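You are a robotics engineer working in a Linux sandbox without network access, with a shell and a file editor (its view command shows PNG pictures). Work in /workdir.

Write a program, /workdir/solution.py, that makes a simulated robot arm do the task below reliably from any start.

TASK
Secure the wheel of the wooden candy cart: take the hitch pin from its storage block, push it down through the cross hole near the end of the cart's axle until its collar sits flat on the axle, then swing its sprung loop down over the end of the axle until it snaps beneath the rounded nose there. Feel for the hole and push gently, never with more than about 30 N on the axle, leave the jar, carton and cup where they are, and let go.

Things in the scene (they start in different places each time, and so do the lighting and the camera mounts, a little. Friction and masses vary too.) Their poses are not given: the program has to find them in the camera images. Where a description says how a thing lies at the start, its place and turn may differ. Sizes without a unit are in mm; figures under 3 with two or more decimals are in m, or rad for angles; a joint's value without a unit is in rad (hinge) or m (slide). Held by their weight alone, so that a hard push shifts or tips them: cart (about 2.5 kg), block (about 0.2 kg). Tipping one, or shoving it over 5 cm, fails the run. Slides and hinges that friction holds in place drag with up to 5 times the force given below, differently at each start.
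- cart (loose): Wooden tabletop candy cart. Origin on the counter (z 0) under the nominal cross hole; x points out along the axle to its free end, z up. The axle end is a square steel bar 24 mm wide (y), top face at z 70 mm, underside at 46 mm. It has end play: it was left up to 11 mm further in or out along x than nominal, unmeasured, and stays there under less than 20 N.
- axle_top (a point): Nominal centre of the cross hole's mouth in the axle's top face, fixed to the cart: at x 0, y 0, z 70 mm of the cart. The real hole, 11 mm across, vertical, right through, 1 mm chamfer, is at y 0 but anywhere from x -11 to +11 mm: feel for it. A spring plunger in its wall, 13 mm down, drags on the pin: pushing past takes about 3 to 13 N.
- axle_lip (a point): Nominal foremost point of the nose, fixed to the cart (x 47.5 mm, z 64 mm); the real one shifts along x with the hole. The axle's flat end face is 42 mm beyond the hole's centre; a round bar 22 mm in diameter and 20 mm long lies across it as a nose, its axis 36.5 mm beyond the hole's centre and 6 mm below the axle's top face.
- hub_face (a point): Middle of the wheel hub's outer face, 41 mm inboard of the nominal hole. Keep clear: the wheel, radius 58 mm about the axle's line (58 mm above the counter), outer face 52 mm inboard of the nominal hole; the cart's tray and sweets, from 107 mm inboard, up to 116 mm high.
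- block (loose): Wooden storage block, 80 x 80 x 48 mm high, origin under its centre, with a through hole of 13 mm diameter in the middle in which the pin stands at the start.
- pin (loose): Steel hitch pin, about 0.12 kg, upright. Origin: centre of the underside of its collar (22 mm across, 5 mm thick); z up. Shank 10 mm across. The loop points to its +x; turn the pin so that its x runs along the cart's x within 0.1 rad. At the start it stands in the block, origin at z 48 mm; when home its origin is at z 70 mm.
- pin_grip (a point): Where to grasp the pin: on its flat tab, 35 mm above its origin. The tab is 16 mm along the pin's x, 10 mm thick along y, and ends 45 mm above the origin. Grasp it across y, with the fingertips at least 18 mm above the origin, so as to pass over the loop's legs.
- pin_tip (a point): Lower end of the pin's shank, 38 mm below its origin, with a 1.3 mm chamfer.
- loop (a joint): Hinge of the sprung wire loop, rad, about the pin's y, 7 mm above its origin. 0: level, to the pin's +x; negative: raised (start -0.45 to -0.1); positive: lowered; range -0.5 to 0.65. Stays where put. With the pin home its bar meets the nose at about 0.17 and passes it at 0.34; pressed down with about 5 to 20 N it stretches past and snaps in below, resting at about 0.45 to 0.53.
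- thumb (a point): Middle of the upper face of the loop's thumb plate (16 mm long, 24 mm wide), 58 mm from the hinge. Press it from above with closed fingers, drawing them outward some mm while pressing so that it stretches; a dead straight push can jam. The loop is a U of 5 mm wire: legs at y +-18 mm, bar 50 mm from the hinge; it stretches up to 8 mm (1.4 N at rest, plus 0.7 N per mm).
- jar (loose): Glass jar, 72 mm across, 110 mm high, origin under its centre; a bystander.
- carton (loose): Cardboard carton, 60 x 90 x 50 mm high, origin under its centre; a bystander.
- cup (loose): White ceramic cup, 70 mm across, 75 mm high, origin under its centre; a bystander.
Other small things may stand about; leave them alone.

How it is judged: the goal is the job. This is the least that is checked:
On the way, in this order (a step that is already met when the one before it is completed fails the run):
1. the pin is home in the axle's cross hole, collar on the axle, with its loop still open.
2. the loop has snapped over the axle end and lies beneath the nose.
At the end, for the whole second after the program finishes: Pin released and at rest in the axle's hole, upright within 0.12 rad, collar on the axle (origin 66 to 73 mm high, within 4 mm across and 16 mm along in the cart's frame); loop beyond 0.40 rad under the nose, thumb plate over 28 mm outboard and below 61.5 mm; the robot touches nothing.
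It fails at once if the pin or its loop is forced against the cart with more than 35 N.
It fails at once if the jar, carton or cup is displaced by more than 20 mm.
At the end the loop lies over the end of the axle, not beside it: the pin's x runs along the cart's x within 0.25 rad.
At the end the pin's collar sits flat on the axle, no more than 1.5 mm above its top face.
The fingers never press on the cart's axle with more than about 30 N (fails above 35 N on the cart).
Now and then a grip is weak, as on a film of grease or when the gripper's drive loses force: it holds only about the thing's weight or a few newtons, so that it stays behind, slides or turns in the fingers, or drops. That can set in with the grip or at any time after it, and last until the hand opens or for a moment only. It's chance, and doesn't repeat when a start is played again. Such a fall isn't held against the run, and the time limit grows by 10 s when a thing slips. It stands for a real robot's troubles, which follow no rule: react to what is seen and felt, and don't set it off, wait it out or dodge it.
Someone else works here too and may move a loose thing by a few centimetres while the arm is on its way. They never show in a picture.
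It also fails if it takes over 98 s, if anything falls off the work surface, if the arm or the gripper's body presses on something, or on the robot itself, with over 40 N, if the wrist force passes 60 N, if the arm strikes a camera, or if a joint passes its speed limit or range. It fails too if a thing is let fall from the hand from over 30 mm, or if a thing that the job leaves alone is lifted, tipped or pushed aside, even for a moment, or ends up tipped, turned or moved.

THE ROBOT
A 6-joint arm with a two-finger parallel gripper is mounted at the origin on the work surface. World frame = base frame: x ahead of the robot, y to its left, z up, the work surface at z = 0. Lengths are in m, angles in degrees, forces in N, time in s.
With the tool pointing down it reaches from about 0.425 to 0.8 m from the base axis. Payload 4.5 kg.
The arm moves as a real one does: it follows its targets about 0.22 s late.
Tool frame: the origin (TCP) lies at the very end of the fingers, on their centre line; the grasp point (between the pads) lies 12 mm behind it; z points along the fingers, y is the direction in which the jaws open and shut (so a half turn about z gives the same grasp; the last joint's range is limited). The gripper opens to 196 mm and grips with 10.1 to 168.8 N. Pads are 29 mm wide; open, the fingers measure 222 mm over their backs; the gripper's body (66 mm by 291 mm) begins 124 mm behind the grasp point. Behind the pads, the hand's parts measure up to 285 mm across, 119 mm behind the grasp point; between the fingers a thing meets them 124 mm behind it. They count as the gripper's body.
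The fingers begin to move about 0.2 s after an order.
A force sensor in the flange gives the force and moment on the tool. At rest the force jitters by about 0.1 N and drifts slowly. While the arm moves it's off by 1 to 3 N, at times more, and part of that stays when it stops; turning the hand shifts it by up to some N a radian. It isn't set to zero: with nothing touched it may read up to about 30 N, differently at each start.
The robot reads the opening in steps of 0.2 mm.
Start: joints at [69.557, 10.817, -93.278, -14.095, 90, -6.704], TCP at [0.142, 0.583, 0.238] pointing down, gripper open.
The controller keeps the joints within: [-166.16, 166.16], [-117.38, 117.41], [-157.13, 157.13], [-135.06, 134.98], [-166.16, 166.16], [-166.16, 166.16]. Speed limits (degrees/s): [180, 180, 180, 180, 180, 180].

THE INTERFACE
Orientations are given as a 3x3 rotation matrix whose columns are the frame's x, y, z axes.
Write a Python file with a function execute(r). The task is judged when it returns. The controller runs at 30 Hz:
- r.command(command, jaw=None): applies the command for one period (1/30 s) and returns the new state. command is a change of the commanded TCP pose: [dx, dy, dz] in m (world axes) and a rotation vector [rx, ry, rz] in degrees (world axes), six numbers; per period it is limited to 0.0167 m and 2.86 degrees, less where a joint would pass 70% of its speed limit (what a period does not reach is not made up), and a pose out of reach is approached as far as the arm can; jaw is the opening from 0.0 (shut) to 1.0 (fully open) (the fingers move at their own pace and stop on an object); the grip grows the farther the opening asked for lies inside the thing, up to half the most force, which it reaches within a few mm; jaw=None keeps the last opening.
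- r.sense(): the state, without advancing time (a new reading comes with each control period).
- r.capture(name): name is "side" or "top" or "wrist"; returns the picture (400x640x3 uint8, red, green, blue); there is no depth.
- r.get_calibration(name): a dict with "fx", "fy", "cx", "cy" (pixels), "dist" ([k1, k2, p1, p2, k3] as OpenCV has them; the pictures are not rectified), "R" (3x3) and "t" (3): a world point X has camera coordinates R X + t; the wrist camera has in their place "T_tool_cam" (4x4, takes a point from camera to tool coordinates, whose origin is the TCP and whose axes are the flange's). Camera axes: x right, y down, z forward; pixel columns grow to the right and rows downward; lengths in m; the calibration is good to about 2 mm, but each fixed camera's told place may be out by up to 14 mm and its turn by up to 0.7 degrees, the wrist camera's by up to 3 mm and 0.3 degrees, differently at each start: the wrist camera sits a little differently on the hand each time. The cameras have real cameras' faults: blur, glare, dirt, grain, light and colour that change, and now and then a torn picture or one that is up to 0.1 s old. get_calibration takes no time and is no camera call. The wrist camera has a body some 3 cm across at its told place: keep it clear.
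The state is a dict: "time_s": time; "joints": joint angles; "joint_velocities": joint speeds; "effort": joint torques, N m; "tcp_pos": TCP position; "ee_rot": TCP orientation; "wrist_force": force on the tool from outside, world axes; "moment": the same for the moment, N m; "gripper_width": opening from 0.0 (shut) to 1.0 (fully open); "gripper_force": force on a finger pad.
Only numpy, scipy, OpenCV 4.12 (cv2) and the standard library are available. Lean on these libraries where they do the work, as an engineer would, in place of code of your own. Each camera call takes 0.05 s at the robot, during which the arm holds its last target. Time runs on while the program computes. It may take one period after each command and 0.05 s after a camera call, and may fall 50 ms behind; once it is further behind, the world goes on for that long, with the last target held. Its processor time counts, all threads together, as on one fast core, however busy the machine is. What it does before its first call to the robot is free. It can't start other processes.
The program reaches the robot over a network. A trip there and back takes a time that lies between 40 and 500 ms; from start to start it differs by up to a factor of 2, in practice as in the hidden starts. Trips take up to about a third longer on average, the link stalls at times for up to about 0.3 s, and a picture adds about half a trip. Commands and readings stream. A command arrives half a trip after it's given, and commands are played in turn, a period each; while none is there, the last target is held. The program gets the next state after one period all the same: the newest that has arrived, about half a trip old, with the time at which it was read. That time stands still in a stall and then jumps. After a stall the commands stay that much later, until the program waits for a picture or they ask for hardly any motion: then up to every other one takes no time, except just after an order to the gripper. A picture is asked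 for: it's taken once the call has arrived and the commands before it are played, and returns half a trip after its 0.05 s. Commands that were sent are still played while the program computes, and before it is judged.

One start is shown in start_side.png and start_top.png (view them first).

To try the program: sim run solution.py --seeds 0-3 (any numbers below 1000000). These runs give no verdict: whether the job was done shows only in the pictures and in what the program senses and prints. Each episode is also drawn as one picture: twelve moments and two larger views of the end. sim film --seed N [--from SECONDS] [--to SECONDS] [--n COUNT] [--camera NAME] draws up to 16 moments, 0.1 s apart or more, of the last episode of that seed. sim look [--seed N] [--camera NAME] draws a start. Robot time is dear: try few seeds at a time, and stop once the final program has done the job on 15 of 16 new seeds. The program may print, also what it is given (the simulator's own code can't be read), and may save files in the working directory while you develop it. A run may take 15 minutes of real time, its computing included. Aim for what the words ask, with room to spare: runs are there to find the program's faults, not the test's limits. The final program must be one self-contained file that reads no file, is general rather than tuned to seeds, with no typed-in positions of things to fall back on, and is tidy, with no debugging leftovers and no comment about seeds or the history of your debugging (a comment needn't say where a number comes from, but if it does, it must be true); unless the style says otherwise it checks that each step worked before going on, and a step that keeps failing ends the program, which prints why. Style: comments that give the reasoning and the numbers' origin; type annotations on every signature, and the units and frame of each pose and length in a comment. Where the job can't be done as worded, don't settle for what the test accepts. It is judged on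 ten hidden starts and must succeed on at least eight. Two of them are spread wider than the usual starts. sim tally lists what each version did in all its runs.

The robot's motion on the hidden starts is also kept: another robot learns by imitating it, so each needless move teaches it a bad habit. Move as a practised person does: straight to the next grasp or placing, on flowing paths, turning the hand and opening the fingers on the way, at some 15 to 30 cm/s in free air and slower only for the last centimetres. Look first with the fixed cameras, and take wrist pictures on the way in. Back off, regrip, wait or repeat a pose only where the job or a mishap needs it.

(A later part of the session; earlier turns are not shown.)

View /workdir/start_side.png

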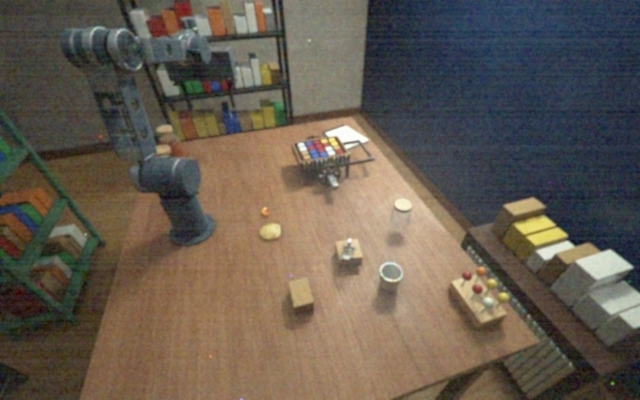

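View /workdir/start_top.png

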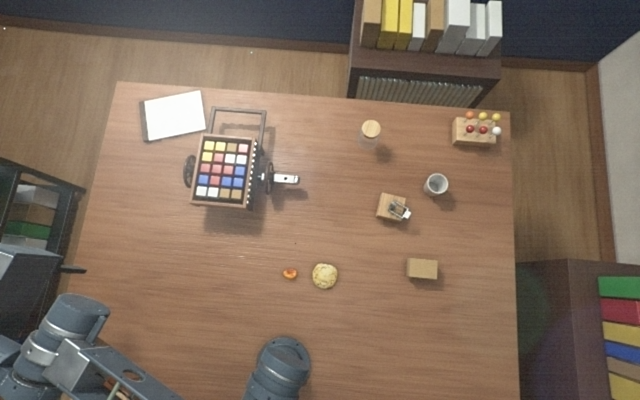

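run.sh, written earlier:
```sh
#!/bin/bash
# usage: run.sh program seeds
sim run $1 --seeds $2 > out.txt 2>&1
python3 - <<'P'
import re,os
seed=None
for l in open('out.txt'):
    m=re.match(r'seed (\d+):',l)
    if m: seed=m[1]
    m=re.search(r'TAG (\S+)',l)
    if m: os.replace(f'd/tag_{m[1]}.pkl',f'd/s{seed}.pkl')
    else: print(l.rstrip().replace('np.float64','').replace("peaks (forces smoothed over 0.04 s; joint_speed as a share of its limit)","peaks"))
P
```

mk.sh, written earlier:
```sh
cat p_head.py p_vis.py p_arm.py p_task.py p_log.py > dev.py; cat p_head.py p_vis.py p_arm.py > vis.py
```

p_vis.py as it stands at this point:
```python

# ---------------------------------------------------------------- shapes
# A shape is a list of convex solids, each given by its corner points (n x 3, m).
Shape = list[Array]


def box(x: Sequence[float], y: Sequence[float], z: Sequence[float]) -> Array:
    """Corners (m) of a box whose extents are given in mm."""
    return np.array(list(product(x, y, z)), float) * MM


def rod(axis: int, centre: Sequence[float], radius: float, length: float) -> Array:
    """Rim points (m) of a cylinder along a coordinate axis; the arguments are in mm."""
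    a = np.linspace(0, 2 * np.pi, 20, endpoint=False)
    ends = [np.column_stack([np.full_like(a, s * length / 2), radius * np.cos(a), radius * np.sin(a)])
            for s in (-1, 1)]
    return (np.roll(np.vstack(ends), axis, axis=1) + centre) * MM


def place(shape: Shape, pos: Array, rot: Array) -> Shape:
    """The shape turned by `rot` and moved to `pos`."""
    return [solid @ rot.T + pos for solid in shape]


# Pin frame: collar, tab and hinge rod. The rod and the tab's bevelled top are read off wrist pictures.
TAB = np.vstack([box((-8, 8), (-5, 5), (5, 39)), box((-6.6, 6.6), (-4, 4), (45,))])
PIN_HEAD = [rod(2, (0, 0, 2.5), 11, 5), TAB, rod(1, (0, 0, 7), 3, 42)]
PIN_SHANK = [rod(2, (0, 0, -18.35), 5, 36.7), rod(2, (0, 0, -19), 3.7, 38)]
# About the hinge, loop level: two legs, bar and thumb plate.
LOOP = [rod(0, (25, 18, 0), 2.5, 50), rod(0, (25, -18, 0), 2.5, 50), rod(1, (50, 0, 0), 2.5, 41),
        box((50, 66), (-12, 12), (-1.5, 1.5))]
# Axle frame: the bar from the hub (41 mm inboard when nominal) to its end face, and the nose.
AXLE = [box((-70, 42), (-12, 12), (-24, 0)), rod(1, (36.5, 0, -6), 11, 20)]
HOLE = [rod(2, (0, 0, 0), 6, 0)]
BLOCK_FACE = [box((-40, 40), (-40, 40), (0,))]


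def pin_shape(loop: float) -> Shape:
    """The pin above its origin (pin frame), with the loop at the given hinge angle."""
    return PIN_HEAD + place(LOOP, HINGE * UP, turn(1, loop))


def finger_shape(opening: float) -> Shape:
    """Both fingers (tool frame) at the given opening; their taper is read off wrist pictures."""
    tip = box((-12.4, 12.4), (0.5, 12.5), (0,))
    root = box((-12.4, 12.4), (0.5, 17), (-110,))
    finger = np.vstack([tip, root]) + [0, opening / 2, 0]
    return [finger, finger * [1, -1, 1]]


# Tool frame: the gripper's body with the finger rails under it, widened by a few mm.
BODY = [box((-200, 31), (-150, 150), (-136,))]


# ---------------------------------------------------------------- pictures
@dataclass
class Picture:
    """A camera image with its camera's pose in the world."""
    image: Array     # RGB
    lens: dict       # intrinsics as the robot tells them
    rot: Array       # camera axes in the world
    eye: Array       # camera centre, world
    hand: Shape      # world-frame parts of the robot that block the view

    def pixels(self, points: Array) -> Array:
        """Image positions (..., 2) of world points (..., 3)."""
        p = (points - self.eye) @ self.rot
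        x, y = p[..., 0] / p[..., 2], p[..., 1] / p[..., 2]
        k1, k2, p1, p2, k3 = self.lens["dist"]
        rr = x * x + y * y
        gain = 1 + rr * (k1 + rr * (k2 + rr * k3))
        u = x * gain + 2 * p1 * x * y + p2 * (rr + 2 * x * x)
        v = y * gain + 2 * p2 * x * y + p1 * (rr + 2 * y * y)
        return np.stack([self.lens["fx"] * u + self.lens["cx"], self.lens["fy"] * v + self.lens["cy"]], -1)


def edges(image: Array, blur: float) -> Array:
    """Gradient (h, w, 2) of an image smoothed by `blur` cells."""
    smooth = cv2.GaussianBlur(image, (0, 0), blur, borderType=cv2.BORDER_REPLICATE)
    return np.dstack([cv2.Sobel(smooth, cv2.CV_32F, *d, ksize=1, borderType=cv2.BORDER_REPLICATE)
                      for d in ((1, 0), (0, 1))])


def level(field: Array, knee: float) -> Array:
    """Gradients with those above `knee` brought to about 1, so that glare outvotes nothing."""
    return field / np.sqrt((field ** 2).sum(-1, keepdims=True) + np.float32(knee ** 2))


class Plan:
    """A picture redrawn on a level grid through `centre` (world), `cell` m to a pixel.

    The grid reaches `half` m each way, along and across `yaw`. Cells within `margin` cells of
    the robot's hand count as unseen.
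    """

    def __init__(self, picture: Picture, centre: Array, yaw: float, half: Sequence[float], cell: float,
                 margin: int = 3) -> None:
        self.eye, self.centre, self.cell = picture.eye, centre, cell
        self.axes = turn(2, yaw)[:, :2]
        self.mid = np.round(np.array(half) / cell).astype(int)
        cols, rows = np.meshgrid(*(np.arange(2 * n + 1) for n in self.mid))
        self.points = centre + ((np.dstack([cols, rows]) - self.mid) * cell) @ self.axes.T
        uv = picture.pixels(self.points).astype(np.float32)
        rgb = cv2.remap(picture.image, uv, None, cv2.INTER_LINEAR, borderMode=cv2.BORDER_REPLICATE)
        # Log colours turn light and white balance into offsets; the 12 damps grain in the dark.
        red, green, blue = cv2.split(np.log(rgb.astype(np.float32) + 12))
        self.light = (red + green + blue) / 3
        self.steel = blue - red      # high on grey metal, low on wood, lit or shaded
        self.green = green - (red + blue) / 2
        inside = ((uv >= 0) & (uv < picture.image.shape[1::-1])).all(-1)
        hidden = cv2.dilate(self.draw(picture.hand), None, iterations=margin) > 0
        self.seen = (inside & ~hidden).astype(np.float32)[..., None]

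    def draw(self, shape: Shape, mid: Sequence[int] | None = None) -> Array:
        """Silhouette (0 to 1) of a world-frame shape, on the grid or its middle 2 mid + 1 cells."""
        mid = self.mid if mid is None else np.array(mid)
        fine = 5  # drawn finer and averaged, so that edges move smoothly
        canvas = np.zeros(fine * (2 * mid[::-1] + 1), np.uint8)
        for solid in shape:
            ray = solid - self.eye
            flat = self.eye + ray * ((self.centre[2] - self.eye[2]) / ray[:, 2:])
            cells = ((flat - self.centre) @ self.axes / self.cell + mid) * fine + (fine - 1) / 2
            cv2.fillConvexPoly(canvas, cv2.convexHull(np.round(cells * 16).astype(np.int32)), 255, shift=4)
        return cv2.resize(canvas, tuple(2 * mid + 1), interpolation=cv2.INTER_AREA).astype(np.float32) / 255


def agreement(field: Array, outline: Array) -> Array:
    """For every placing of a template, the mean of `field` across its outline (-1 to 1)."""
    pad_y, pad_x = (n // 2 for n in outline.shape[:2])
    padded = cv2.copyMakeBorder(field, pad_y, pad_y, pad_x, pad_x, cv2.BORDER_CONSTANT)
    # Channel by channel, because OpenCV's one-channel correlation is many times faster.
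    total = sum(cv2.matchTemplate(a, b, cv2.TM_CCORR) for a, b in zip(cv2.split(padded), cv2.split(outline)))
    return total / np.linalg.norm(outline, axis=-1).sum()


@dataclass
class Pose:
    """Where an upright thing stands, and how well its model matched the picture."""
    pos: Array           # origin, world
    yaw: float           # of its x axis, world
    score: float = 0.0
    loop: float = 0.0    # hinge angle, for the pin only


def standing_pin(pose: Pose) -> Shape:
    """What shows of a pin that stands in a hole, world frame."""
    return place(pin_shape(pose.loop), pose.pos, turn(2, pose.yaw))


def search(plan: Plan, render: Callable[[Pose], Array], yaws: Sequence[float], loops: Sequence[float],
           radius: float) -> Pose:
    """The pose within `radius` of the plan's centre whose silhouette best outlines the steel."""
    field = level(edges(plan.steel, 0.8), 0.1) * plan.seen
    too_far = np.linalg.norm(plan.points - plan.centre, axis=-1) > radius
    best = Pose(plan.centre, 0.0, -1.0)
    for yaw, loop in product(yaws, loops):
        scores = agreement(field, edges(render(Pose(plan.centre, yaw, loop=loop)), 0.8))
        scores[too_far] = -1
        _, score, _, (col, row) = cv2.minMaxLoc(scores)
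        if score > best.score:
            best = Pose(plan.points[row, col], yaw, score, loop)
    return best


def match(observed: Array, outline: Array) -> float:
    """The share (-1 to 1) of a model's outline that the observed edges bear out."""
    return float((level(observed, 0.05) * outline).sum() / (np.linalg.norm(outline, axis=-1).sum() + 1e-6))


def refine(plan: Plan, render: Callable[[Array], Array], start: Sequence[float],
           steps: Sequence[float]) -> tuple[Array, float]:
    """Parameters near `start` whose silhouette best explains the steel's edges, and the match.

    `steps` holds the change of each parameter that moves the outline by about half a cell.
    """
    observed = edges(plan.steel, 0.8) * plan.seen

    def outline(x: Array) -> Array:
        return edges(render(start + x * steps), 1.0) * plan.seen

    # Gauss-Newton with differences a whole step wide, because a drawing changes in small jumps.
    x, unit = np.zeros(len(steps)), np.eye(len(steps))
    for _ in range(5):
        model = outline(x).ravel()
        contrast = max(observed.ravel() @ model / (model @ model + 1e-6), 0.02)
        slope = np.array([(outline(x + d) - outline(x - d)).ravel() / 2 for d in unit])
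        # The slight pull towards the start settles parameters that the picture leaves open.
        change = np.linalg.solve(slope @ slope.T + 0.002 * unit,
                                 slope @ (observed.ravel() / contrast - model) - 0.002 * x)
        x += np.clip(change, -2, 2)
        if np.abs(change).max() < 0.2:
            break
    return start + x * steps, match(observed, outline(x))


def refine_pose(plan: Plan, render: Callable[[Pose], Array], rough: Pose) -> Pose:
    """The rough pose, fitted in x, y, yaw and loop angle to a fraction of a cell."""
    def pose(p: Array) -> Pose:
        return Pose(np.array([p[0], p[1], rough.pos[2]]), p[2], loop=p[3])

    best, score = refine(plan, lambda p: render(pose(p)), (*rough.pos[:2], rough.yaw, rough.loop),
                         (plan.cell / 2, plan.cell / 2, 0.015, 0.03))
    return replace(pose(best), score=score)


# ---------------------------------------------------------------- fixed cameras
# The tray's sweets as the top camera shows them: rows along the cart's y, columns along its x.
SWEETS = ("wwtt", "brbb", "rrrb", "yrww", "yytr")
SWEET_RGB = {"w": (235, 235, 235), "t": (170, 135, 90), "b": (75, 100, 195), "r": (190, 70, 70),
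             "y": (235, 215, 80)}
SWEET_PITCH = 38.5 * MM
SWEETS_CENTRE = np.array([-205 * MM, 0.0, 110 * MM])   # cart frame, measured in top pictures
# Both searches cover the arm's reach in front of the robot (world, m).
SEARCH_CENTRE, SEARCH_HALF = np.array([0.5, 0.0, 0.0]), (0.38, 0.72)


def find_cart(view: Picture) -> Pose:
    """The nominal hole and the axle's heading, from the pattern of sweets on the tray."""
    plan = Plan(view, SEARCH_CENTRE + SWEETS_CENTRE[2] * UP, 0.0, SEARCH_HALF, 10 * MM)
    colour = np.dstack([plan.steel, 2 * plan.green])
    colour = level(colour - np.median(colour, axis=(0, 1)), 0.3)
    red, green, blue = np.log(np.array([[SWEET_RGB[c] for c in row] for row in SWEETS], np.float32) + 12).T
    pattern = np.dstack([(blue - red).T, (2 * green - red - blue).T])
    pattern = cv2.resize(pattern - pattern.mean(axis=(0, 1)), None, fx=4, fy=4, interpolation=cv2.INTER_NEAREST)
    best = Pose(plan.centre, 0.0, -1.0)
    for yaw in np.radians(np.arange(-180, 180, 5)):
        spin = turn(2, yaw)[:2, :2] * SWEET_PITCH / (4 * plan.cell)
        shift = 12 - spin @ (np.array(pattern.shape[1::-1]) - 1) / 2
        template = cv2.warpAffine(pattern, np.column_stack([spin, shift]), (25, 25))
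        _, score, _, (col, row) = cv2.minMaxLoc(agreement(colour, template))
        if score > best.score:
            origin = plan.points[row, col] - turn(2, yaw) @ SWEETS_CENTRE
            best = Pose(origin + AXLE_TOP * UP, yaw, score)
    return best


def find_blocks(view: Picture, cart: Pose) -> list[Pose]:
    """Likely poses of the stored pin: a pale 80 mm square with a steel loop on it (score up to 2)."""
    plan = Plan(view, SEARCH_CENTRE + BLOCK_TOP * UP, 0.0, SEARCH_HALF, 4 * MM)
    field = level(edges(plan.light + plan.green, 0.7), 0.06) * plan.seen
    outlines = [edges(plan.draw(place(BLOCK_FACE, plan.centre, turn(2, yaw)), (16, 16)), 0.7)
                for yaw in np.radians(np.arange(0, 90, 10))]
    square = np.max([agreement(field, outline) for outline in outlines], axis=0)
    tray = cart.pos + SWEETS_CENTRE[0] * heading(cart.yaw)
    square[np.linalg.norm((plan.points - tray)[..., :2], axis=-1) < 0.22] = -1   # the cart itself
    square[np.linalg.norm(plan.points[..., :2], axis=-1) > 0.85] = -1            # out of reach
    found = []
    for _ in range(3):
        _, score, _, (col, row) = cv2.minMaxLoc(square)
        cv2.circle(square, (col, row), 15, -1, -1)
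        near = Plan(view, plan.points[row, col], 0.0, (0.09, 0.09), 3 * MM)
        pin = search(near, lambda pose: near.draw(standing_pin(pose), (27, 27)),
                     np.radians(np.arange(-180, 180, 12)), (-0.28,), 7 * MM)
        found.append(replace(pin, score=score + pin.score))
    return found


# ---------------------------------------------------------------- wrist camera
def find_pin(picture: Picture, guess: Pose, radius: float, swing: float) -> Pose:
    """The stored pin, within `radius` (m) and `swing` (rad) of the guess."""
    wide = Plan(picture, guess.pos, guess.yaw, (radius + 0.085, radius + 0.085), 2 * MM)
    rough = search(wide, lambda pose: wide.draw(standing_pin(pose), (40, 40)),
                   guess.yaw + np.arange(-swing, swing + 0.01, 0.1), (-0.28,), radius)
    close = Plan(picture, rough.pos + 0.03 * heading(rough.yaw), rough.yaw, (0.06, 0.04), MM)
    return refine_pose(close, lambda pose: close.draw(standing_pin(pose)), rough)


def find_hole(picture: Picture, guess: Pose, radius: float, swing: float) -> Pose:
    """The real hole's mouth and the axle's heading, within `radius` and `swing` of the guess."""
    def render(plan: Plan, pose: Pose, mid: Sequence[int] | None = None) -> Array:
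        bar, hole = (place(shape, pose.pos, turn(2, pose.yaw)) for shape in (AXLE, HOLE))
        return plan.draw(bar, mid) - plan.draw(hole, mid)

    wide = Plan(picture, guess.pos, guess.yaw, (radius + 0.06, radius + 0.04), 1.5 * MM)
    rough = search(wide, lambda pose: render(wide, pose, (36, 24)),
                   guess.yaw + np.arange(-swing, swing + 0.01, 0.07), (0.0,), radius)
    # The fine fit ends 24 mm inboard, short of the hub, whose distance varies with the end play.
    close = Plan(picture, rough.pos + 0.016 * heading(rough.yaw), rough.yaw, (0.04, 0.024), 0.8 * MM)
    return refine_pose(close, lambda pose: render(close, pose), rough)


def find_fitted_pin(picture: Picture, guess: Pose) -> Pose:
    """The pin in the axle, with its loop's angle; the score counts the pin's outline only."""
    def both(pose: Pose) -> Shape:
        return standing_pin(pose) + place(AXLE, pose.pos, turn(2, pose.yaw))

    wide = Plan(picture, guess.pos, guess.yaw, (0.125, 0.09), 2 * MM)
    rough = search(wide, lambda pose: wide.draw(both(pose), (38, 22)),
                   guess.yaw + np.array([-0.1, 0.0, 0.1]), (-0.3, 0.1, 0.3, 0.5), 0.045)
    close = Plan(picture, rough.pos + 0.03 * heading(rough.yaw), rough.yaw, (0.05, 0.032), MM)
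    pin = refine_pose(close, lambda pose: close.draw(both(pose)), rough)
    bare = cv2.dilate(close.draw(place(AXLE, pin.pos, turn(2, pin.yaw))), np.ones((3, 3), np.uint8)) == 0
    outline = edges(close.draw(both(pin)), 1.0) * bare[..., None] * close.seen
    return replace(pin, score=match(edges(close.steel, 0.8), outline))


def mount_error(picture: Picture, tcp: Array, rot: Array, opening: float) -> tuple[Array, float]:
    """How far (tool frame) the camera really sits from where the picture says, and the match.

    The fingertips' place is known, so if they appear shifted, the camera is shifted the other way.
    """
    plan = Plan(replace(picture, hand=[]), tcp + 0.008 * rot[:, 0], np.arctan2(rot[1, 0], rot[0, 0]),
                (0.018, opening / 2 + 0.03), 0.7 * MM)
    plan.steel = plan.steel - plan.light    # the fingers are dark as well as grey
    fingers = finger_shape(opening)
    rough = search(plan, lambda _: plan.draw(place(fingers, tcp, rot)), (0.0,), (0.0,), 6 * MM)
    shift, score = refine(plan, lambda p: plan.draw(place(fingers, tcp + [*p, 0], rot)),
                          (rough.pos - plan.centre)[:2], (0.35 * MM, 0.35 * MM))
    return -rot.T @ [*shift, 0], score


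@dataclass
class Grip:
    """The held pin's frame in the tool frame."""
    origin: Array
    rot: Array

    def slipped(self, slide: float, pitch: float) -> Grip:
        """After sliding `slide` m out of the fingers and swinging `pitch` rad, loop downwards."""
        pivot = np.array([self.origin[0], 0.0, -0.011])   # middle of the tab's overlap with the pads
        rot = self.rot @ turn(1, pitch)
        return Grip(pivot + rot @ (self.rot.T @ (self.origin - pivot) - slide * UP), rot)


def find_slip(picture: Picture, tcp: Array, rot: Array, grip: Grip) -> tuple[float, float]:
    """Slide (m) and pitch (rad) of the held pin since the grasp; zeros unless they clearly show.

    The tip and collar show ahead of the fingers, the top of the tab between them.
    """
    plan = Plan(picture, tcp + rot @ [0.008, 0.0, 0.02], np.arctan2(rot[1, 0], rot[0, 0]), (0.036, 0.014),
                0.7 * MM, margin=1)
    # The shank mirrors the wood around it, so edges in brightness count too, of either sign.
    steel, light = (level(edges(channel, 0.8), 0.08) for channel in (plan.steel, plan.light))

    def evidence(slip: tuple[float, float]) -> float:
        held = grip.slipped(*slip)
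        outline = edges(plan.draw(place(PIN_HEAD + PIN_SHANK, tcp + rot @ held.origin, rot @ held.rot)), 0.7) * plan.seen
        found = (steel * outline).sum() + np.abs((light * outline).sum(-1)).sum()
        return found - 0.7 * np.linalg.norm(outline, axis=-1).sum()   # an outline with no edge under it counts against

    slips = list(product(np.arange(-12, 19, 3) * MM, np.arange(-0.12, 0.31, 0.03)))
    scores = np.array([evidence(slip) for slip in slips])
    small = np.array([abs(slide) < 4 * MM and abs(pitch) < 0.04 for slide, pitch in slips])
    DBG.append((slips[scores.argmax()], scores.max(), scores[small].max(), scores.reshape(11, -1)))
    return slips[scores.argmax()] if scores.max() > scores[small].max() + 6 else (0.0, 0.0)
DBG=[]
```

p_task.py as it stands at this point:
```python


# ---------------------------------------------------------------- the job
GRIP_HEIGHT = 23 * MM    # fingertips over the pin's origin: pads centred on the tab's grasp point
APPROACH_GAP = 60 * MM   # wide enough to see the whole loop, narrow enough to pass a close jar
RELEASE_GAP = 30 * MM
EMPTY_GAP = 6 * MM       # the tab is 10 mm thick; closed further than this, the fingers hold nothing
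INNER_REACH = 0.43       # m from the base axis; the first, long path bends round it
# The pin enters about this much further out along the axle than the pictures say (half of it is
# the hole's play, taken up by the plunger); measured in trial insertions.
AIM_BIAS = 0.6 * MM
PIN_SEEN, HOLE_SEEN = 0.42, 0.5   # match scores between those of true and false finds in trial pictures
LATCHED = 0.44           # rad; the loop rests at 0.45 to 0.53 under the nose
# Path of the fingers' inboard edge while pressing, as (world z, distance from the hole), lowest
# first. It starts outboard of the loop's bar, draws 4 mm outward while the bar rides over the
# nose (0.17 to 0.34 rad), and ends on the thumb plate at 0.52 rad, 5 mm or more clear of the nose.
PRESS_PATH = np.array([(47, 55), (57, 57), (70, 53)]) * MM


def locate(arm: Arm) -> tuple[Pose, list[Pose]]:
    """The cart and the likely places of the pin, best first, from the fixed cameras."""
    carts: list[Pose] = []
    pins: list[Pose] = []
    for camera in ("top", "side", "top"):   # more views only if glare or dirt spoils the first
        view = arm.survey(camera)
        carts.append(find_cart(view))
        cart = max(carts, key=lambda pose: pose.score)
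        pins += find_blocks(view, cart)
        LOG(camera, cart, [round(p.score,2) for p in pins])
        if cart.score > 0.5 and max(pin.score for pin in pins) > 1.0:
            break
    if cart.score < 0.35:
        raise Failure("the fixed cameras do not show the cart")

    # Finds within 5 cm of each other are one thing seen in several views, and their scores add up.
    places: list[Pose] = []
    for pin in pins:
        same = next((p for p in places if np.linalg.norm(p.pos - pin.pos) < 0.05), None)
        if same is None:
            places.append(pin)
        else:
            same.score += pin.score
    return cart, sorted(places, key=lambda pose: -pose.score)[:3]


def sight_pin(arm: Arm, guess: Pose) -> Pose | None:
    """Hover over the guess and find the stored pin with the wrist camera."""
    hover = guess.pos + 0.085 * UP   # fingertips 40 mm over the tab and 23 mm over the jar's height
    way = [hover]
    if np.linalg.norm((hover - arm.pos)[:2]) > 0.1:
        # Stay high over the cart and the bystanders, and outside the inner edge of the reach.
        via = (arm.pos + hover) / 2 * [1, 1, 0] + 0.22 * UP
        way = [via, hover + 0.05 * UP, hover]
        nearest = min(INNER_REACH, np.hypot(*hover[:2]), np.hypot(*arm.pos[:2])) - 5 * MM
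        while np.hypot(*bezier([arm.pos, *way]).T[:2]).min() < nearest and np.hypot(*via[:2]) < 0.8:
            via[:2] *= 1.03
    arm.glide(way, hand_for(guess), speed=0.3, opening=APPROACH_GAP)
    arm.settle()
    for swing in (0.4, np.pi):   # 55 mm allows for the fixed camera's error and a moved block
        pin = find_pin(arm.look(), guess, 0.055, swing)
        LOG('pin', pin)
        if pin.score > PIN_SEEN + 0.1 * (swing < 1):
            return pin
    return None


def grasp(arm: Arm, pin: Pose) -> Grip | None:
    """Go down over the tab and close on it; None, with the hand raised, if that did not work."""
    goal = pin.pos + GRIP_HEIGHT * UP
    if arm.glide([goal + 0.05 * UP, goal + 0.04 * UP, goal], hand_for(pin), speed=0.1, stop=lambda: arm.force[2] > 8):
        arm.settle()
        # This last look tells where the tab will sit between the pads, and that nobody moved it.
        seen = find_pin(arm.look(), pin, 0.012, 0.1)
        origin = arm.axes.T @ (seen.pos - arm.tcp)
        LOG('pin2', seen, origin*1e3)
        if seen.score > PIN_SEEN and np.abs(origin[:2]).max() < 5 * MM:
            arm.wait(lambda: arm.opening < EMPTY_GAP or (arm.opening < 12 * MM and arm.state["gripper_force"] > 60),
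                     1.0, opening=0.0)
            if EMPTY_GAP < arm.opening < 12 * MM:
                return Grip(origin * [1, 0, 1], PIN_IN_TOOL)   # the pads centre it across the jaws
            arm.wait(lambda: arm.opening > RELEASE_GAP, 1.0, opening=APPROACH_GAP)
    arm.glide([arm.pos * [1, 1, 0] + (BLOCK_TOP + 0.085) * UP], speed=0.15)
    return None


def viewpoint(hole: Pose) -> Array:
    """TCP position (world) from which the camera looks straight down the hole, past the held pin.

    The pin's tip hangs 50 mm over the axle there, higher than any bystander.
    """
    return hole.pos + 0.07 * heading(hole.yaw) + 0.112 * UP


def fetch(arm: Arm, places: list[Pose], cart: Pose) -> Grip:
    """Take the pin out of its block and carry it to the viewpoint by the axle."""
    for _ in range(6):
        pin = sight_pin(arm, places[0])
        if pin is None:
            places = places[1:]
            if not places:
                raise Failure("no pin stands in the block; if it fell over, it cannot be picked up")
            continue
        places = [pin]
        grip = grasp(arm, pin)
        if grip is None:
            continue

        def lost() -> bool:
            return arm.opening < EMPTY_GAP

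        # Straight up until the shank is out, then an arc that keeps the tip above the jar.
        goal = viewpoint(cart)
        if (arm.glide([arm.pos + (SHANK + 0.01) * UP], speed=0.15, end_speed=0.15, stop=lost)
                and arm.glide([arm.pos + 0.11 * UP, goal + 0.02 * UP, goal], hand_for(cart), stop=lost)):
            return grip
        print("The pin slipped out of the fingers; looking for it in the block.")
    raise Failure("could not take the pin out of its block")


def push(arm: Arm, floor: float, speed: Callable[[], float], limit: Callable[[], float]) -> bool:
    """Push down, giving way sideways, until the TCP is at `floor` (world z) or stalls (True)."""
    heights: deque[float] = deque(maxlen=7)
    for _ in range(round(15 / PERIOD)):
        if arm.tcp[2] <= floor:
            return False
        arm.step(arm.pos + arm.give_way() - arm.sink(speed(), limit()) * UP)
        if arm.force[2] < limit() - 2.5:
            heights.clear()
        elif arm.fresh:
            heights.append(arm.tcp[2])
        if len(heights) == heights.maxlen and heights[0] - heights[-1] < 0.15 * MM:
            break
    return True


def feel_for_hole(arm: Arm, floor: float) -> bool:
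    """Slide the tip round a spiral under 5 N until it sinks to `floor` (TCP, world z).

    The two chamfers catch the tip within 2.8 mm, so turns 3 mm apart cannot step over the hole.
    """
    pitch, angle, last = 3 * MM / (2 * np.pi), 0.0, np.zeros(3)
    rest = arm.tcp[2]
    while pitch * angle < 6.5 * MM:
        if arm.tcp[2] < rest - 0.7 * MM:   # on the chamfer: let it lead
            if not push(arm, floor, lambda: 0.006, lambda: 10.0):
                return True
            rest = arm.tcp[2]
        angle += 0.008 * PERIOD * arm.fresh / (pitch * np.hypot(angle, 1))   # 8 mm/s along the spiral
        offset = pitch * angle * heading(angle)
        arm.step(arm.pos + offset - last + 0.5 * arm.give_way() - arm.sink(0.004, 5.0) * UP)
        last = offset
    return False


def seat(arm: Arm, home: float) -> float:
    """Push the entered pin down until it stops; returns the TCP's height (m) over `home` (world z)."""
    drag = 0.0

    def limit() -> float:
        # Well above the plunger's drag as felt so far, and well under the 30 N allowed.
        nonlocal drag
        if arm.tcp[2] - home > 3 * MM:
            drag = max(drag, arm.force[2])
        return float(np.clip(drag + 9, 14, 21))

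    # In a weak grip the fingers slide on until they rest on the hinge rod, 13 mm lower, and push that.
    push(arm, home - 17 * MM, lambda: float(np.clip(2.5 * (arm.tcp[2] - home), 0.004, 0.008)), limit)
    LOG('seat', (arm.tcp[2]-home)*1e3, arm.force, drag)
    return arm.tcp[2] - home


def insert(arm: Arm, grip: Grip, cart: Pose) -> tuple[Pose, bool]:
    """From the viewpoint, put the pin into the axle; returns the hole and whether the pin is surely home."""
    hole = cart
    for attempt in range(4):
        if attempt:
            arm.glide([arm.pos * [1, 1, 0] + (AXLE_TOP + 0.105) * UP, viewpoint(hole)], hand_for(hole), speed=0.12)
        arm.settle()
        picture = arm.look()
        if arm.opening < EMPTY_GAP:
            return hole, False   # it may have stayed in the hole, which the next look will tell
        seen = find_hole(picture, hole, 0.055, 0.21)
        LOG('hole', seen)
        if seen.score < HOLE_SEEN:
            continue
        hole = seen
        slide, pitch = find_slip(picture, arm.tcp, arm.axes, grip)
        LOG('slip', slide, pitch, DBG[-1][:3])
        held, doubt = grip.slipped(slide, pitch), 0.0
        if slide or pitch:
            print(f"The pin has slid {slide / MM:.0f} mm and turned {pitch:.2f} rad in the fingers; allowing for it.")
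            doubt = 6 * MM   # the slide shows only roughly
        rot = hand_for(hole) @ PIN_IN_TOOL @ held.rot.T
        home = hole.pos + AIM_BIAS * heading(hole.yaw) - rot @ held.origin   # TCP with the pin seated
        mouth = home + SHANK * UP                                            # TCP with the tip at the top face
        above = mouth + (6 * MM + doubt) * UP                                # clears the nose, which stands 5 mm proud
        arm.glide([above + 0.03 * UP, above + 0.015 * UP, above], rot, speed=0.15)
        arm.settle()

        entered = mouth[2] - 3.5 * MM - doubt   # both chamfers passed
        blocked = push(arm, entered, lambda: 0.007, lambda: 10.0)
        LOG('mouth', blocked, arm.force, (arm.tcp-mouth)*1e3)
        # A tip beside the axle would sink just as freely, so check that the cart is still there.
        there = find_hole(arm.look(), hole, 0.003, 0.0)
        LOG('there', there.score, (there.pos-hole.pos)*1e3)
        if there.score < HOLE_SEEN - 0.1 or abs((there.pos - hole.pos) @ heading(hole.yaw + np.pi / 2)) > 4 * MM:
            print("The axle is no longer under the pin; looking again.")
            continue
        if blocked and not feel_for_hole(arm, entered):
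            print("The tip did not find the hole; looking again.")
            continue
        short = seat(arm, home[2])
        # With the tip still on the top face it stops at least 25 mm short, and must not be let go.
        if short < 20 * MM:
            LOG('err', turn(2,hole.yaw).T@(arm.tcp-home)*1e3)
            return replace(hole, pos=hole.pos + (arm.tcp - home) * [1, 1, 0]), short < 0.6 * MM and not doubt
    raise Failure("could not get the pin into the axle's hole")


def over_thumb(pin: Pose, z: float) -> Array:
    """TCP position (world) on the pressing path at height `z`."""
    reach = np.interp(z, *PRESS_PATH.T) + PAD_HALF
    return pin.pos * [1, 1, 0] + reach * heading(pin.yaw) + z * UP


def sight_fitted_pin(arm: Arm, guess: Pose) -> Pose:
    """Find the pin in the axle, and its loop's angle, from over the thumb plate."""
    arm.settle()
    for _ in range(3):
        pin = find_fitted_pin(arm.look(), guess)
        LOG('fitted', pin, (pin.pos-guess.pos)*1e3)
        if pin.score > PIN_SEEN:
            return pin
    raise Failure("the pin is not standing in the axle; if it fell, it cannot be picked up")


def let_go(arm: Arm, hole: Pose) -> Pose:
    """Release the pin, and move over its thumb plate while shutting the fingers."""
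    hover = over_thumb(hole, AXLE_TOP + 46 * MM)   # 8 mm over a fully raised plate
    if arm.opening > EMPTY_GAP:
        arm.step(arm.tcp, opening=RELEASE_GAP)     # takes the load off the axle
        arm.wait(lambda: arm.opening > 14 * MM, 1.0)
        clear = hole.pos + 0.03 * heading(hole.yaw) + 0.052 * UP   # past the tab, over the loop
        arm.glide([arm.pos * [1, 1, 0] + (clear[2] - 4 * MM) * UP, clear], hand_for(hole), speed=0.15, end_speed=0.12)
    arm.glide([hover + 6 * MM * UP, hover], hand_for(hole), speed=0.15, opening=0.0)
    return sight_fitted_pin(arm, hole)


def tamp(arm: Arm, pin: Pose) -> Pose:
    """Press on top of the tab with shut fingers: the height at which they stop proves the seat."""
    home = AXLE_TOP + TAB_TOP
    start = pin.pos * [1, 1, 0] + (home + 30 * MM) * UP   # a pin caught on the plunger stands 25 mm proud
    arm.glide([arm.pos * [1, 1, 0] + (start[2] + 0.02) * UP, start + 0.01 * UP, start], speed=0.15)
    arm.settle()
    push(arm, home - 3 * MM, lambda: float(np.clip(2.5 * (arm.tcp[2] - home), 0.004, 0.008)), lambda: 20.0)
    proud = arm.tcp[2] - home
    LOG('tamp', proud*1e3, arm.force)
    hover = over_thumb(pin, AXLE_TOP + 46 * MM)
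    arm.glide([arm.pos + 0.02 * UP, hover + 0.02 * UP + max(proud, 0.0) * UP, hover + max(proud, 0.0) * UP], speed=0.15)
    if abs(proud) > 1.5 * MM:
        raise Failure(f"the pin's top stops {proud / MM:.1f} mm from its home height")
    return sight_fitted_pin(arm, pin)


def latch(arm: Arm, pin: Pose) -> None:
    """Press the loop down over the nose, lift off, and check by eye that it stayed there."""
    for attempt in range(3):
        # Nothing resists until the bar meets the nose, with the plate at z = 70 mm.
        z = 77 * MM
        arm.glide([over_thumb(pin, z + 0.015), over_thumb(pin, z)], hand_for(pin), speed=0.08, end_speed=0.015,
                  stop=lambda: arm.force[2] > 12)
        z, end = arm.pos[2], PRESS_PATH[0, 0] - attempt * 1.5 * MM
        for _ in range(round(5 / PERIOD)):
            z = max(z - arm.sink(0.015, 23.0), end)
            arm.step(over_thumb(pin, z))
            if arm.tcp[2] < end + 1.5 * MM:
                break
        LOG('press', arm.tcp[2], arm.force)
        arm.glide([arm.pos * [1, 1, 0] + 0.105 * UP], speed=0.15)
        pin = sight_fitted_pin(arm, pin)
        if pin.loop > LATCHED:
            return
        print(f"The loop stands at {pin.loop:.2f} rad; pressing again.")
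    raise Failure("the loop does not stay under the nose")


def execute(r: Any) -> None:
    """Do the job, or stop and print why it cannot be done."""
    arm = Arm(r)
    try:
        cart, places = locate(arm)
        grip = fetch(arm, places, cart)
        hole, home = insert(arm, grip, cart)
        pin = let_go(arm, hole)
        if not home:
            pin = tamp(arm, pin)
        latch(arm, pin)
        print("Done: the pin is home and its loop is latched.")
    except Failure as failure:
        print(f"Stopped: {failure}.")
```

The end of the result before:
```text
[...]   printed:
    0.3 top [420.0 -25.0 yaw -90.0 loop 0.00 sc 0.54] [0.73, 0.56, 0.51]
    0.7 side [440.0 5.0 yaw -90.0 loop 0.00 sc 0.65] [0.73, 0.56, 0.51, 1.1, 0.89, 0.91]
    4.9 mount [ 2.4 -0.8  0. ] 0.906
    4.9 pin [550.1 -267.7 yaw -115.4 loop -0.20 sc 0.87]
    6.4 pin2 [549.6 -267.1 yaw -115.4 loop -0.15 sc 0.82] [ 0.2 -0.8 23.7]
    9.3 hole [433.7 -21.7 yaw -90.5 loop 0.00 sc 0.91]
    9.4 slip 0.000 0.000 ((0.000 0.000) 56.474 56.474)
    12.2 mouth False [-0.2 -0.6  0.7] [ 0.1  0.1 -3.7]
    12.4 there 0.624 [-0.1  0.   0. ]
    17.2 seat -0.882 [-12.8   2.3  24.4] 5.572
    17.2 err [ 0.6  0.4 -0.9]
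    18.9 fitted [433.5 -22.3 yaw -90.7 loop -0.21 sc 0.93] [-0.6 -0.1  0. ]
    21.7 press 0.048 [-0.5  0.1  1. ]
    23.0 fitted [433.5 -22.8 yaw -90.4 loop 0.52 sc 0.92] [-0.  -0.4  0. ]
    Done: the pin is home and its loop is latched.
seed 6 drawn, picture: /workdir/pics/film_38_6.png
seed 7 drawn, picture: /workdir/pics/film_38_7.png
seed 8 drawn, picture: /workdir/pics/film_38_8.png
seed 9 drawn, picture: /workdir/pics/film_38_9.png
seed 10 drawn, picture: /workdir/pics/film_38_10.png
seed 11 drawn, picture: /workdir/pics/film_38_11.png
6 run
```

```bash
cd /workdir; python3 - <<'E'
s=open('p_vis.py').read()
s=s.replace('''def find_fitted_pin(''','''def hole_shows(picture: Picture, hole: Pose) -> float:
    """How well (-1 to 1) the picture shows a dark or wood-coloured disc where the hole should be."""
    plan = Plan(picture, hole.pos, hole.yaw, (0.012, 0.012), 0.8 * MM)
    outline = -edges(plan.draw(place(HOLE, hole.pos, np.eye(3))), 1.0) * plan.seen
    return match(edges(plan.steel + 0.5 * plan.light, 0.8), outline)


def find_fitted_pin(''')
open('p_vis.py','w').write(s)
s=open('p_task.py').read()
a=s.index("def seat("); b=s.index("def over_thumb")
s=s[:a]+'''def seating_speed(arm: Arm, home: float) -> float:
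    """8 mm/s, at which an unforeseen stop stays near 30 N; 3 mm/s from just above `home` (world z)."""
    return float(np.clip(4 * (arm.pos[2] - home), 0.003, 0.008))


def seat(arm: Arm, home: float) -> float:
    """Push the entered pin down until it stops; returns the TCP's height (m) over `home` (world z)."""
    drag = 0.0

    def limit() -> float:
        # Where the collar is due, a push well over the drag felt so far proves it; elsewhere a
        # stop has to stand up to 21 N, well over the plunger's 13 N at most.
        nonlocal drag
        if arm.tcp[2] - home > 3 * MM:
            drag = max(drag, arm.force[2])
        return float(np.clip(drag + 9, 14, 21)) if arm.tcp[2] - home > -2 * MM else 21.0

    # In a weak grip the fingers slide on until they rest on the hinge rod, 13 mm lower, and push that.
    push(arm, home - 17 * MM, lambda: seating_speed(arm, home), limit)
    LOG('seat', (arm.tcp[2]-home)*1e3, arm.force, drag)
    return arm.tcp[2] - home


def axle_stayed(arm: Arm, hole: Pose, held: Grip, hole_open: bool) -> bool:
    """Whether the axle still lies where it was seen; `hole_open` if the pin does not cover the hole."""
    picture = arm.look()
    picture.hand = picture.hand + place(PIN_HEAD + PIN_SHANK, arm.tcp + arm.axes @ held.origin, arm.axes @ held.rot)
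    seen = find_hole(picture, hole, 2 * MM, 0.0)
    along, across, _ = np.abs(turn(2, hole.yaw).T @ (seen.pos - hole.pos))
    LOG('there', seen.score, turn(2, hole.yaw).T @ (seen.pos - hole.pos)*1e3, hole_shows(picture, seen))
    if hole_open and (along > 4 * MM or hole_shows(picture, seen) < PIN_SEEN):
        return False
    return seen.score > PIN_SEEN and across < 4 * MM


def enter(arm: Arm, hole: Pose, held: Grip, doubt: float) -> Array | None:
    """Bring the tip into the hole, its height unsure by `doubt` m; returns the TCP's place when seated."""
    out = heading(hole.yaw)
    rot = hand_for(hole) @ PIN_IN_TOOL @ held.rot.T
    home = hole.pos + AIM_BIAS * out - rot @ held.origin
    mouth = home + SHANK * UP   # TCP with the tip level with the top face
    # The way in passes where the tip is clear of nose and hub and the hole still shows beside it.
    near = mouth + (12 * MM + doubt) * UP + 9 * MM * out
    arm.glide([near + 0.02 * UP + 0.008 * out, near], rot, speed=0.15)
    arm.settle()
    if not axle_stayed(arm, hole, held, hole_open=True):
        print("The axle has moved; looking again.")
        return None
    arm.glide([mouth + (8 * MM + doubt) * UP, mouth + (6 * MM + doubt) * UP, mouth + (2 * MM + doubt) * UP],
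              speed=0.025, end_speed=0.006)
    entered = mouth[2] - 3.5 * MM - doubt   # both chamfers passed
    blocked = push(arm, entered, lambda: 0.006, lambda: 10.0)
    LOG('mouth', blocked, arm.force, (arm.tcp-mouth)*1e3)
    # A tip beside the axle would sink just as freely.
    if not axle_stayed(arm, hole, held, hole_open=False):
        print("The axle is no longer under the pin; looking again.")
        return None
    if blocked and not feel_for_hole(arm, entered):
        print("The tip did not find the hole; looking again.")
        return None
    return home


def insert(arm: Arm, grip: Grip, cart: Pose) -> tuple[Pose, bool]:
    """From the viewpoint, put the pin into the axle; returns the hole and whether the pin is surely home."""
    hole, touched = cart, False
    for _ in range(5):
        arm.settle()
        if arm.opening < EMPTY_GAP:
            if touched:
                return hole, False   # it may have stayed in the hole, which tamping will tell
            raise Failure("the pin fell out of the fingers, and lying down it cannot be picked up")
        picture = arm.look()
        seen = find_hole(picture, hole, 0.055, 0.21)
        LOG('hole', seen, hole_shows(picture, seen))
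        if seen.score < HOLE_SEEN:
            continue
        hole, touched = seen, True
        slide, pitch = find_slip(picture, arm.tcp, arm.axes, grip)
        LOG('slip', slide, pitch, DBG[-1][:3])
        doubt = 6 * MM if slide or pitch else 0.0   # a slide shows only roughly
        if doubt:
            print(f"The pin has slid {slide / MM:.0f} mm and turned {pitch:.2f} rad in the fingers; allowing for it.")
        home = enter(arm, hole, grip.slipped(slide, pitch), doubt)
        # With the tip still on the top face it stops at least 25 mm short, and must not be let go.
        if home is not None and (short := seat(arm, home[2])) < 20 * MM:
            LOG('err', turn(2,hole.yaw).T@(arm.tcp-home)*1e3)
            return replace(hole, pos=hole.pos + (arm.tcp - home) * [1, 1, 0]), short < 0.6 * MM and not doubt
        goal = viewpoint(hole)
        rise = arm.pos * [1, 1, 0] + goal[2] * UP
        arm.glide([(arm.pos + rise) / 2, rise, goal], hand_for(hole), speed=0.15)
    raise Failure("could not get the pin into the axle's hole")


'''+s[b:]
a=s.index("def let_go("); b=s.index("def latch")
s=s[:a]+'''def let_go(arm: Arm) -> None:
    """Take the load off the axle and open the fingers."""
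    arm.step(arm.tcp, opening=RELEASE_GAP)
    arm.wait(lambda: arm.opening > 14 * MM, 1.5)
    if arm.opening <= 14 * MM:
        raise Failure("the fingers do not open")


def tamp(arm: Arm, hole: Pose) -> None:
    """Press on top of the tab with shut fingers: the height at which they stop proves the seat."""
    home = AXLE_TOP + TAB_TOP
    start = hole.pos * [1, 1, 0] + (home + 32 * MM) * UP   # a pin caught on the plunger stands 25 mm proud
    arm.glide([arm.pos * [1, 1, 0] + max(start[2], arm.pos[2]) * UP, start], hand_for(hole), speed=0.15)
    arm.wait(lambda: arm.opening < 2 * MM, 1.0, opening=0.0)
    arm.settle()
    push(arm, home - 3 * MM, lambda: seating_speed(arm, home), lambda: 21.0)
    proud = arm.tcp[2] - home
    LOG('tamp', proud*1e3, arm.force)
    arm.glide([arm.pos + 8 * MM * UP], speed=0.1, end_speed=0.05)
    if proud < -2 * MM:
        raise Failure("the pin is not in the axle; it fell, and lying down it cannot be picked up")
    if proud > 1.0 * MM:
        raise Failure(f"the pin is stuck {proud / MM:.1f} mm short of home")


def move_to_thumb(arm: Arm, hole: Pose) -> None:
    """Rise off the tab and arc over to the thumb plate, shutting the fingers once they are past the tab."""
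    clear = hole.pos + 0.03 * heading(hole.yaw) + 0.052 * UP
    hover = over_thumb(hole, AXLE_TOP + 46 * MM)   # 8 mm over a fully raised plate
    arm.glide([arm.pos * [1, 1, 0] + max(clear[2] - 4 * MM, arm.pos[2]) * UP, clear], hand_for(hole),
              speed=0.15, end_speed=0.12)
    arm.glide([hover + 6 * MM * UP, hover], speed=0.15, opening=0.0)


'''+s[b:]
s=s.replace('''        pin = let_go(arm, hole)
        if not home:
            pin = tamp(arm, pin)
        latch(arm, pin)
''','''        let_go(arm)
        if not home:
            tamp(arm, hole)
        move_to_thumb(arm, hole)
        latch(arm, sight_fitted_pin(arm, hole))
''')
open('p_task.py','w').write(s)
E
sh mk.sh; ./run.sh dev.py 12-23 | grep -vE "drawn|printed| top |mount| pin \[| err |press "
```

```text
seed 12: ran (23.71 s, 0.35 s of it while the program computed)
  peaks: {'wrist_N': 17.05, 'joint_speed': 0.25}
    5.6 pin2 [420.1 -178.3 yaw -96.6 loop -0.15 sc 0.92] [ 0.1 -0.1 23.6]
    8.3 hole [570.5 42.5 yaw -85.0 loop 0.00 sc 0.93] 0.930
    8.4 slip 0.000 0.000 ((0.000 0.000) 66.144 66.144)
    9.6 there 0.937 [-0.7 -0.1  0. ] 0.945
    11.5 mouth False [-0.3 -0.1  0.4] [ 0.1  0.2 -3.6]
    11.6 there 0.948 [-1. -0.  0.] -0.441
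    16.8 seat -0.473 [-7.2  2.3 16.5] 4.700
    18.4 fitted [570.1 42.4 yaw -84.7 loop -0.18 sc 0.94] [-0.7  0.1  0. ]
    22.3 fitted [570.3 42.2 yaw -85.3 loop 0.47 sc 0.94] [ 0.3 -0.2  0. ]
    Done: the pin is home and its loop is latched.
seed 13: ran (25.91 s, 0.34 s of it while the program computed)
  peaks: {'wrist_N': 18.78, 'joint_speed': 0.22}; upsets: ['cart was moved 32 mm at 2.6 s']
    6.1 pin2 [564.5 -268.2 yaw -113.9 loop -0.21 sc 0.93] [-0.3 -0.4 23.6]
    9.6 hole [578.3 132.9 yaw -81.6 loop 0.00 sc 0.82] 0.894
    9.7 slip 0.000 0.000 ((0.000 -0.060) 32.330 30.402)
    10.9 there 0.920 [3.1 0.6 0. ] 0.923
    13.2 mouth False [ 1.7 -3.1  3.6] [ 0.2 -0.3 -3.6]
    13.4 there 0.933 [-0.4  0.7  0. ] 0.216
    18.6 seat -0.603 [-9.1 -1.  17.3] 3.908
    20.4 fitted [578.8 131.1 yaw -81.6 loop -0.20 sc 0.95] [-0.6  0.2  0. ]
    24.5 fitted [578.8 130.9 yaw -81.5 loop 0.51 sc 0.90] [ 0.  -0.2  0. ]
    Done: the pin is home and its loop is latched.
seed 14: ran (28.05 s, 0.4 s of it while the program computed)
  peaks: {'wrist_N': 23.28, 'joint_speed': 0.27}
    5.3 pin2 [414.4 -114.3 yaw -85.3 loop -0.22 sc 0.91] [-0.1 -0.  23.6]
    8.2 hole [541.4 125.4 yaw -59.0 loop 0.00 sc 0.91] 0.926
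    8.3 slip 0.000 0.000 ((0.000 0.000) 57.757 57.757)
    9.5 there 0.857 [-0.9  0.1  0. ] 0.896
    11.3 mouth False [0.2 0.3 0. ] [ 0.1  0.1 -3.7]
    11.5 there 0.893 [-1.2  0.2  0. ] 0.418
    21.1 seat -12.818 [-6.9 -0.8 23.2] 3.001
    22.7 fitted [541.7 125.1 yaw -62.9 loop -0.27 sc 0.86] [-0.3 -0.6  0. ]
    26.7 fitted [541.5 125.2 yaw -62.6 loop 0.48 sc 0.85] [-0.2  0.1  0. ]
    Done: the pin is home and its loop is latched.
seed 15: ran (26.82 s, 0.37 s of it while the program computed)
  peaks: {'wrist_N': 25.47, 'joint_speed': 0.28}
    5.5 pin2 [461.3 -185.3 yaw -82.7 loop -0.11 sc 0.87] [ 0.4  0.  23.6]
    8.3 hole [601.0 9.0 yaw -89.0 loop 0.00 sc 0.86] 0.903
    8.3 slip 0.000 0.000 ((0.003 -0.030) 57.516 57.516)
    9.6 there 0.887 [0.6 0.4 0. ] 0.954
    11.4 mouth False [ 0.2 -0.1  0.6] [ 0.1  0.1 -3.5]
    11.6 there 0.907 [-0.1  0.5  0. ] 0.249
    19.7 seat -8.701 [-8.   1.  21.6] 4.935
    21.4 fitted [601.2 8.9 yaw -88.8 loop -0.15 sc 0.93] [-0.7 -0.2  0. ]
    25.4 fitted [601.4 8.7 yaw -89.1 loop 0.49 sc 0.91] [ 0.2 -0.2  0. ]
    Done: the pin is home and its loop is latched.
seed 16: ran (24.63 s, 0.33 s of it while the program computed)
  peaks: {'wrist_N': 19.8, 'joint_speed': 0.35}; upsets: ['cart was moved 20 mm at 2.9 s']
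    5.9 pin2 [425.4 -213.8 yaw -47.5 loop -0.29 sc 0.87] [-0.  -0.3 23.6]
    8.9 hole [636.7 -17.2 yaw -79.0 loop 0.00 sc 0.93] 0.930
    9.0 slip 0.000 0.000 ((0.000 0.000) 59.780 59.780)
    10.3 there 0.931 [-0.5 -0.3  0. ] 0.907
    12.2 mouth False [-0.3  0.5  0.2] [ 0.   0.1 -3.7]
    12.3 there 0.944 [-0.6 -0.4  0. ] 0.236
    17.6 seat -0.410 [-8.3  2.8 17.6] 6.278
    19.2 fitted [636.4 -17.8 yaw -79.1 loop -0.27 sc 0.93] [-0.2  0.2  0. ]
    23.2 fitted [636.2 -17.7 yaw -78.7 loop 0.49 sc 0.93] [-0.2  0.2  0. ]
    Done: the pin is home and its loop is latched.
seed 17: ran (24.08 s, 0.15 s of it while the program computed)
  peaks: {'wrist_N': 19.9, 'joint_speed': 0.33}
    5.7 pin2 [553.8 -269.6 yaw -52.2 loop -0.32 sc 0.92] [ 0.2 -0.2 23.7]
    8.5 hole [596.4 -18.0 yaw -77.9 loop 0.00 sc 0.88] 0.884
    8.6 slip 0.000 0.000 ((0.000 0.000) 44.212 44.212)
    9.8 there 0.932 [ 1.2 -0.1  0. ] 0.944
    11.7 mouth False [ 0.1 -1.7  1.3] [ 0.  -0.2 -3.6]
    11.9 there 0.910 [-0.8  0.1  0. ] 0.093
    17.2 seat -0.630 [-8.6  0.9 18.8] 7.906
    18.8 fitted [596.4 -19.5 yaw -78.2 loop -0.22 sc 0.94] [-0.2  0.1  0. ]
    22.8 fitted [596.4 -19.9 yaw -78.2 loop 0.50 sc 0.87] [-0.  -0.3  0. ]
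    Done: the pin is home and its loop is latched.
seed 18: ran (24.2 s, 0.23 s of it while the program computed)
  peaks: {'wrist_N': 18.13, 'joint_speed': 0.31}; upsets: ['cart was moved 35 mm at 7.9 s']
    5.7 pin2 [602.8 -203.2 yaw -73.1 loop -0.41 sc 0.87] [ 0.2 -0.1 23.7]
    8.5 hole [643.9 86.8 yaw -89.0 loop 0.00 sc 0.87] 0.908
    8.6 slip 0.000 0.000 ((0.000 -0.030) 58.083 58.083)
    9.9 there 0.860 [-0.2  0.1  0. ] 0.887
    11.8 mouth False [ 0.1 -0.1 -0. ] [ 0.   0.1 -3.5]
    12.0 there 0.920 [-0.8 -0.2  0. ] 0.074
    17.2 seat -0.547 [-7.5 -1.2 16. ] 4.673
    18.8 fitted [643.8 86.5 yaw -89.1 loop -0.35 sc 0.90] [-0.5  0.6  0. ]
    22.8 fitted [643.8 86.2 yaw -88.8 loop 0.51 sc 0.85] [ 0.  -0.3  0. ]
    Done: the pin is home and its loop is latched.
seed 19: ran (32.49 s, 0.32 s of it while the program computed)
  peaks: {'wrist_N': 25.13, 'joint_speed': 0.22}
    5.7 pin2 [521.8 -189.0 yaw -106.1 loop -0.19 sc 0.87] [-0.3 -0.3 23.6]
    9.1 hole [445.0 193.0 yaw -89.3 loop 0.00 sc 0.90] 0.883
    9.1 slip 0.000 0.000 ((0.003 0.030) 71.969 71.969)
    10.3 there 0.919 [-0.2  0.3  0. ] 0.905
    11.9 mouth True [-4.7 -1.7 12.6] [0.9 0.3 0.4]
    12.1 there 0.936 [ 0.7 -0.4  0. ] -0.270
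    18.8 seat 1.316 [-8.8 -2.  18.8] 5.701
    25.6 tamp -0.251 [-7.3 -2.6 24.2]
    27.1 fitted [445.1 192.0 yaw -90.0 loop -0.21 sc 0.93] [-0.4  1.   0. ]
    31.1 fitted [445.3 191.8 yaw -89.8 loop 0.50 sc 0.93] [ 0.2 -0.1  0. ]
    Done: the pin is home and its loop is latched.
seed 20: ran (25.77 s, 0.27 s of it while the program computed)
  peaks: {'wrist_N': 18.81, 'joint_speed': 0.3}; upsets: ['cart was moved 26 mm at 2.4 s']
    6.2 pin2 [468.5 -321.9 yaw -76.3 loop -0.39 sc 0.92] [ 0.   0.  23.6]
    9.7 hole [531.8 137.8 yaw -72.0 loop 0.00 sc 0.89] 0.941
    9.8 slip 0.000 0.000 ((0.000 -0.060) 44.498 40.039)
    11.3 there 0.919 [-0.6  0.8  0. ] 0.926
    13.3 mouth False [1.2 2.9 1.9] [ 0.2  0.4 -3.7]
    13.5 there 0.934 [-1.5  0.7  0. ] 0.733
    18.6 seat -0.555 [-9.2  0.7 17.3] 4.318
    20.4 fitted [532.2 138.7 yaw -72.0 loop -0.34 sc 0.93] [-0.7  0.1  0. ]
    24.4 fitted [532.2 138.6 yaw -72.0 loop 0.50 sc 0.92] [ 0.  -0.1  0. ]
    Done: the pin is home and its loop is latched.
seed 21: ran (25.28 s, 0.25 s of it while the program computed)
  peaks: {'wrist_N': 18.95, 'joint_speed': 0.24}
    5.9 pin2 [511.4 -247.3 yaw -94.4 loop -0.31 sc 0.92] [ 0.1 -0.5 23.6]
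    9.3 hole [496.4 146.0 yaw -87.7 loop 0.00 sc 0.90] 0.847
    9.4 slip 0.000 0.000 ((0.003 -0.030) 49.866 49.866)
    10.7 there 0.940 [-0.3  0.5  0. ] 0.909
    12.6 mouth False [ 0.7 -1.4  1.4] [ 0.2 -0.1 -3.6]
    12.8 there 0.934 [-1.1  0.4  0. ] 0.399
    18.0 seat -0.623 [-8.9 -1.5 17.6] 4.575
    19.8 fitted [496.7 145.2 yaw -87.9 loop -0.36 sc 0.93] [-0.5  0.6  0. ]
    23.9 fitted [496.6 144.5 yaw -88.0 loop 0.52 sc 0.85] [-0.1 -0.6  0. ]
    Done: the pin is home and its loop is latched.
seed 22: ran (24.25 s, 0.27 s of it while the program computed)
  peaks: {'wrist_N': 19.07, 'joint_speed': 0.29}
    5.8 pin2 [575.1 -156.4 yaw -90.0 loop -0.08 sc 0.91] [-0.1 -0.2 23.6]
    8.2 hole [492.9 -35.7 yaw -66.1 loop 0.00 sc 0.90] 0.889
    8.3 slip 0.000 0.000 ((0.003 -0.060) 46.074 43.090)
    9.8 there 0.927 [-1.   0.7  0. ] 0.916
    11.7 mouth False [-0.1  0.4  0.3] [ 0.1  0.1 -3.5]
    11.9 there 0.943 [-1.   0.7  0. ] 0.765
    17.0 seat -0.590 [-9.7  1.1 18. ] 3.580
    18.8 fitted [493.1 -35.8 yaw -66.1 loop -0.20 sc 0.94] [-0.5 -0.2  0. ]
    22.9 fitted [493.4 -36.4 yaw -67.2 loop 0.51 sc 0.91] [ 0.3 -0.5  0. ]
    Done: the pin is home and its loop is latched.
seed 23: ran (23.89 s, 0.42 s of it while the program computed)
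  peaks: {'wrist_N': 16.99, 'joint_speed': 0.24}; upsets: ['cart was moved 27 mm at 2.5 s']
    5.7 pin2 [558.7 -122.9 yaw -91.0 loop -0.22 sc 0.86] [ 0.2 -0.3 23.6]
    8.0 hole [581.1 45.1 yaw -86.5 loop 0.00 sc 0.88] 0.915
    8.1 slip 0.000 0.000 ((0.000 -0.060) 33.366 32.607)
    9.6 there 0.868 [-0.1  0.1  0. ] 0.876
    11.4 mouth False [0.3 0.3 0.2] [ 0.1  0.2 -3.5]
    11.6 there 0.895 [-1.2  0.3  0. ] 0.324
    16.8 seat -0.563 [-7.4  0.2 15.6] 3.627
    18.5 fitted [580.7 45.0 yaw -86.3 loop -0.18 sc 0.88] [-0.8  0.1  0. ]
    22.5 fitted [580.8 45.1 yaw -86.5 loop 0.50 sc 0.82] [0.1 0.2 0. ]
    Done: the pin is home and its loop is latched.
12 run
```

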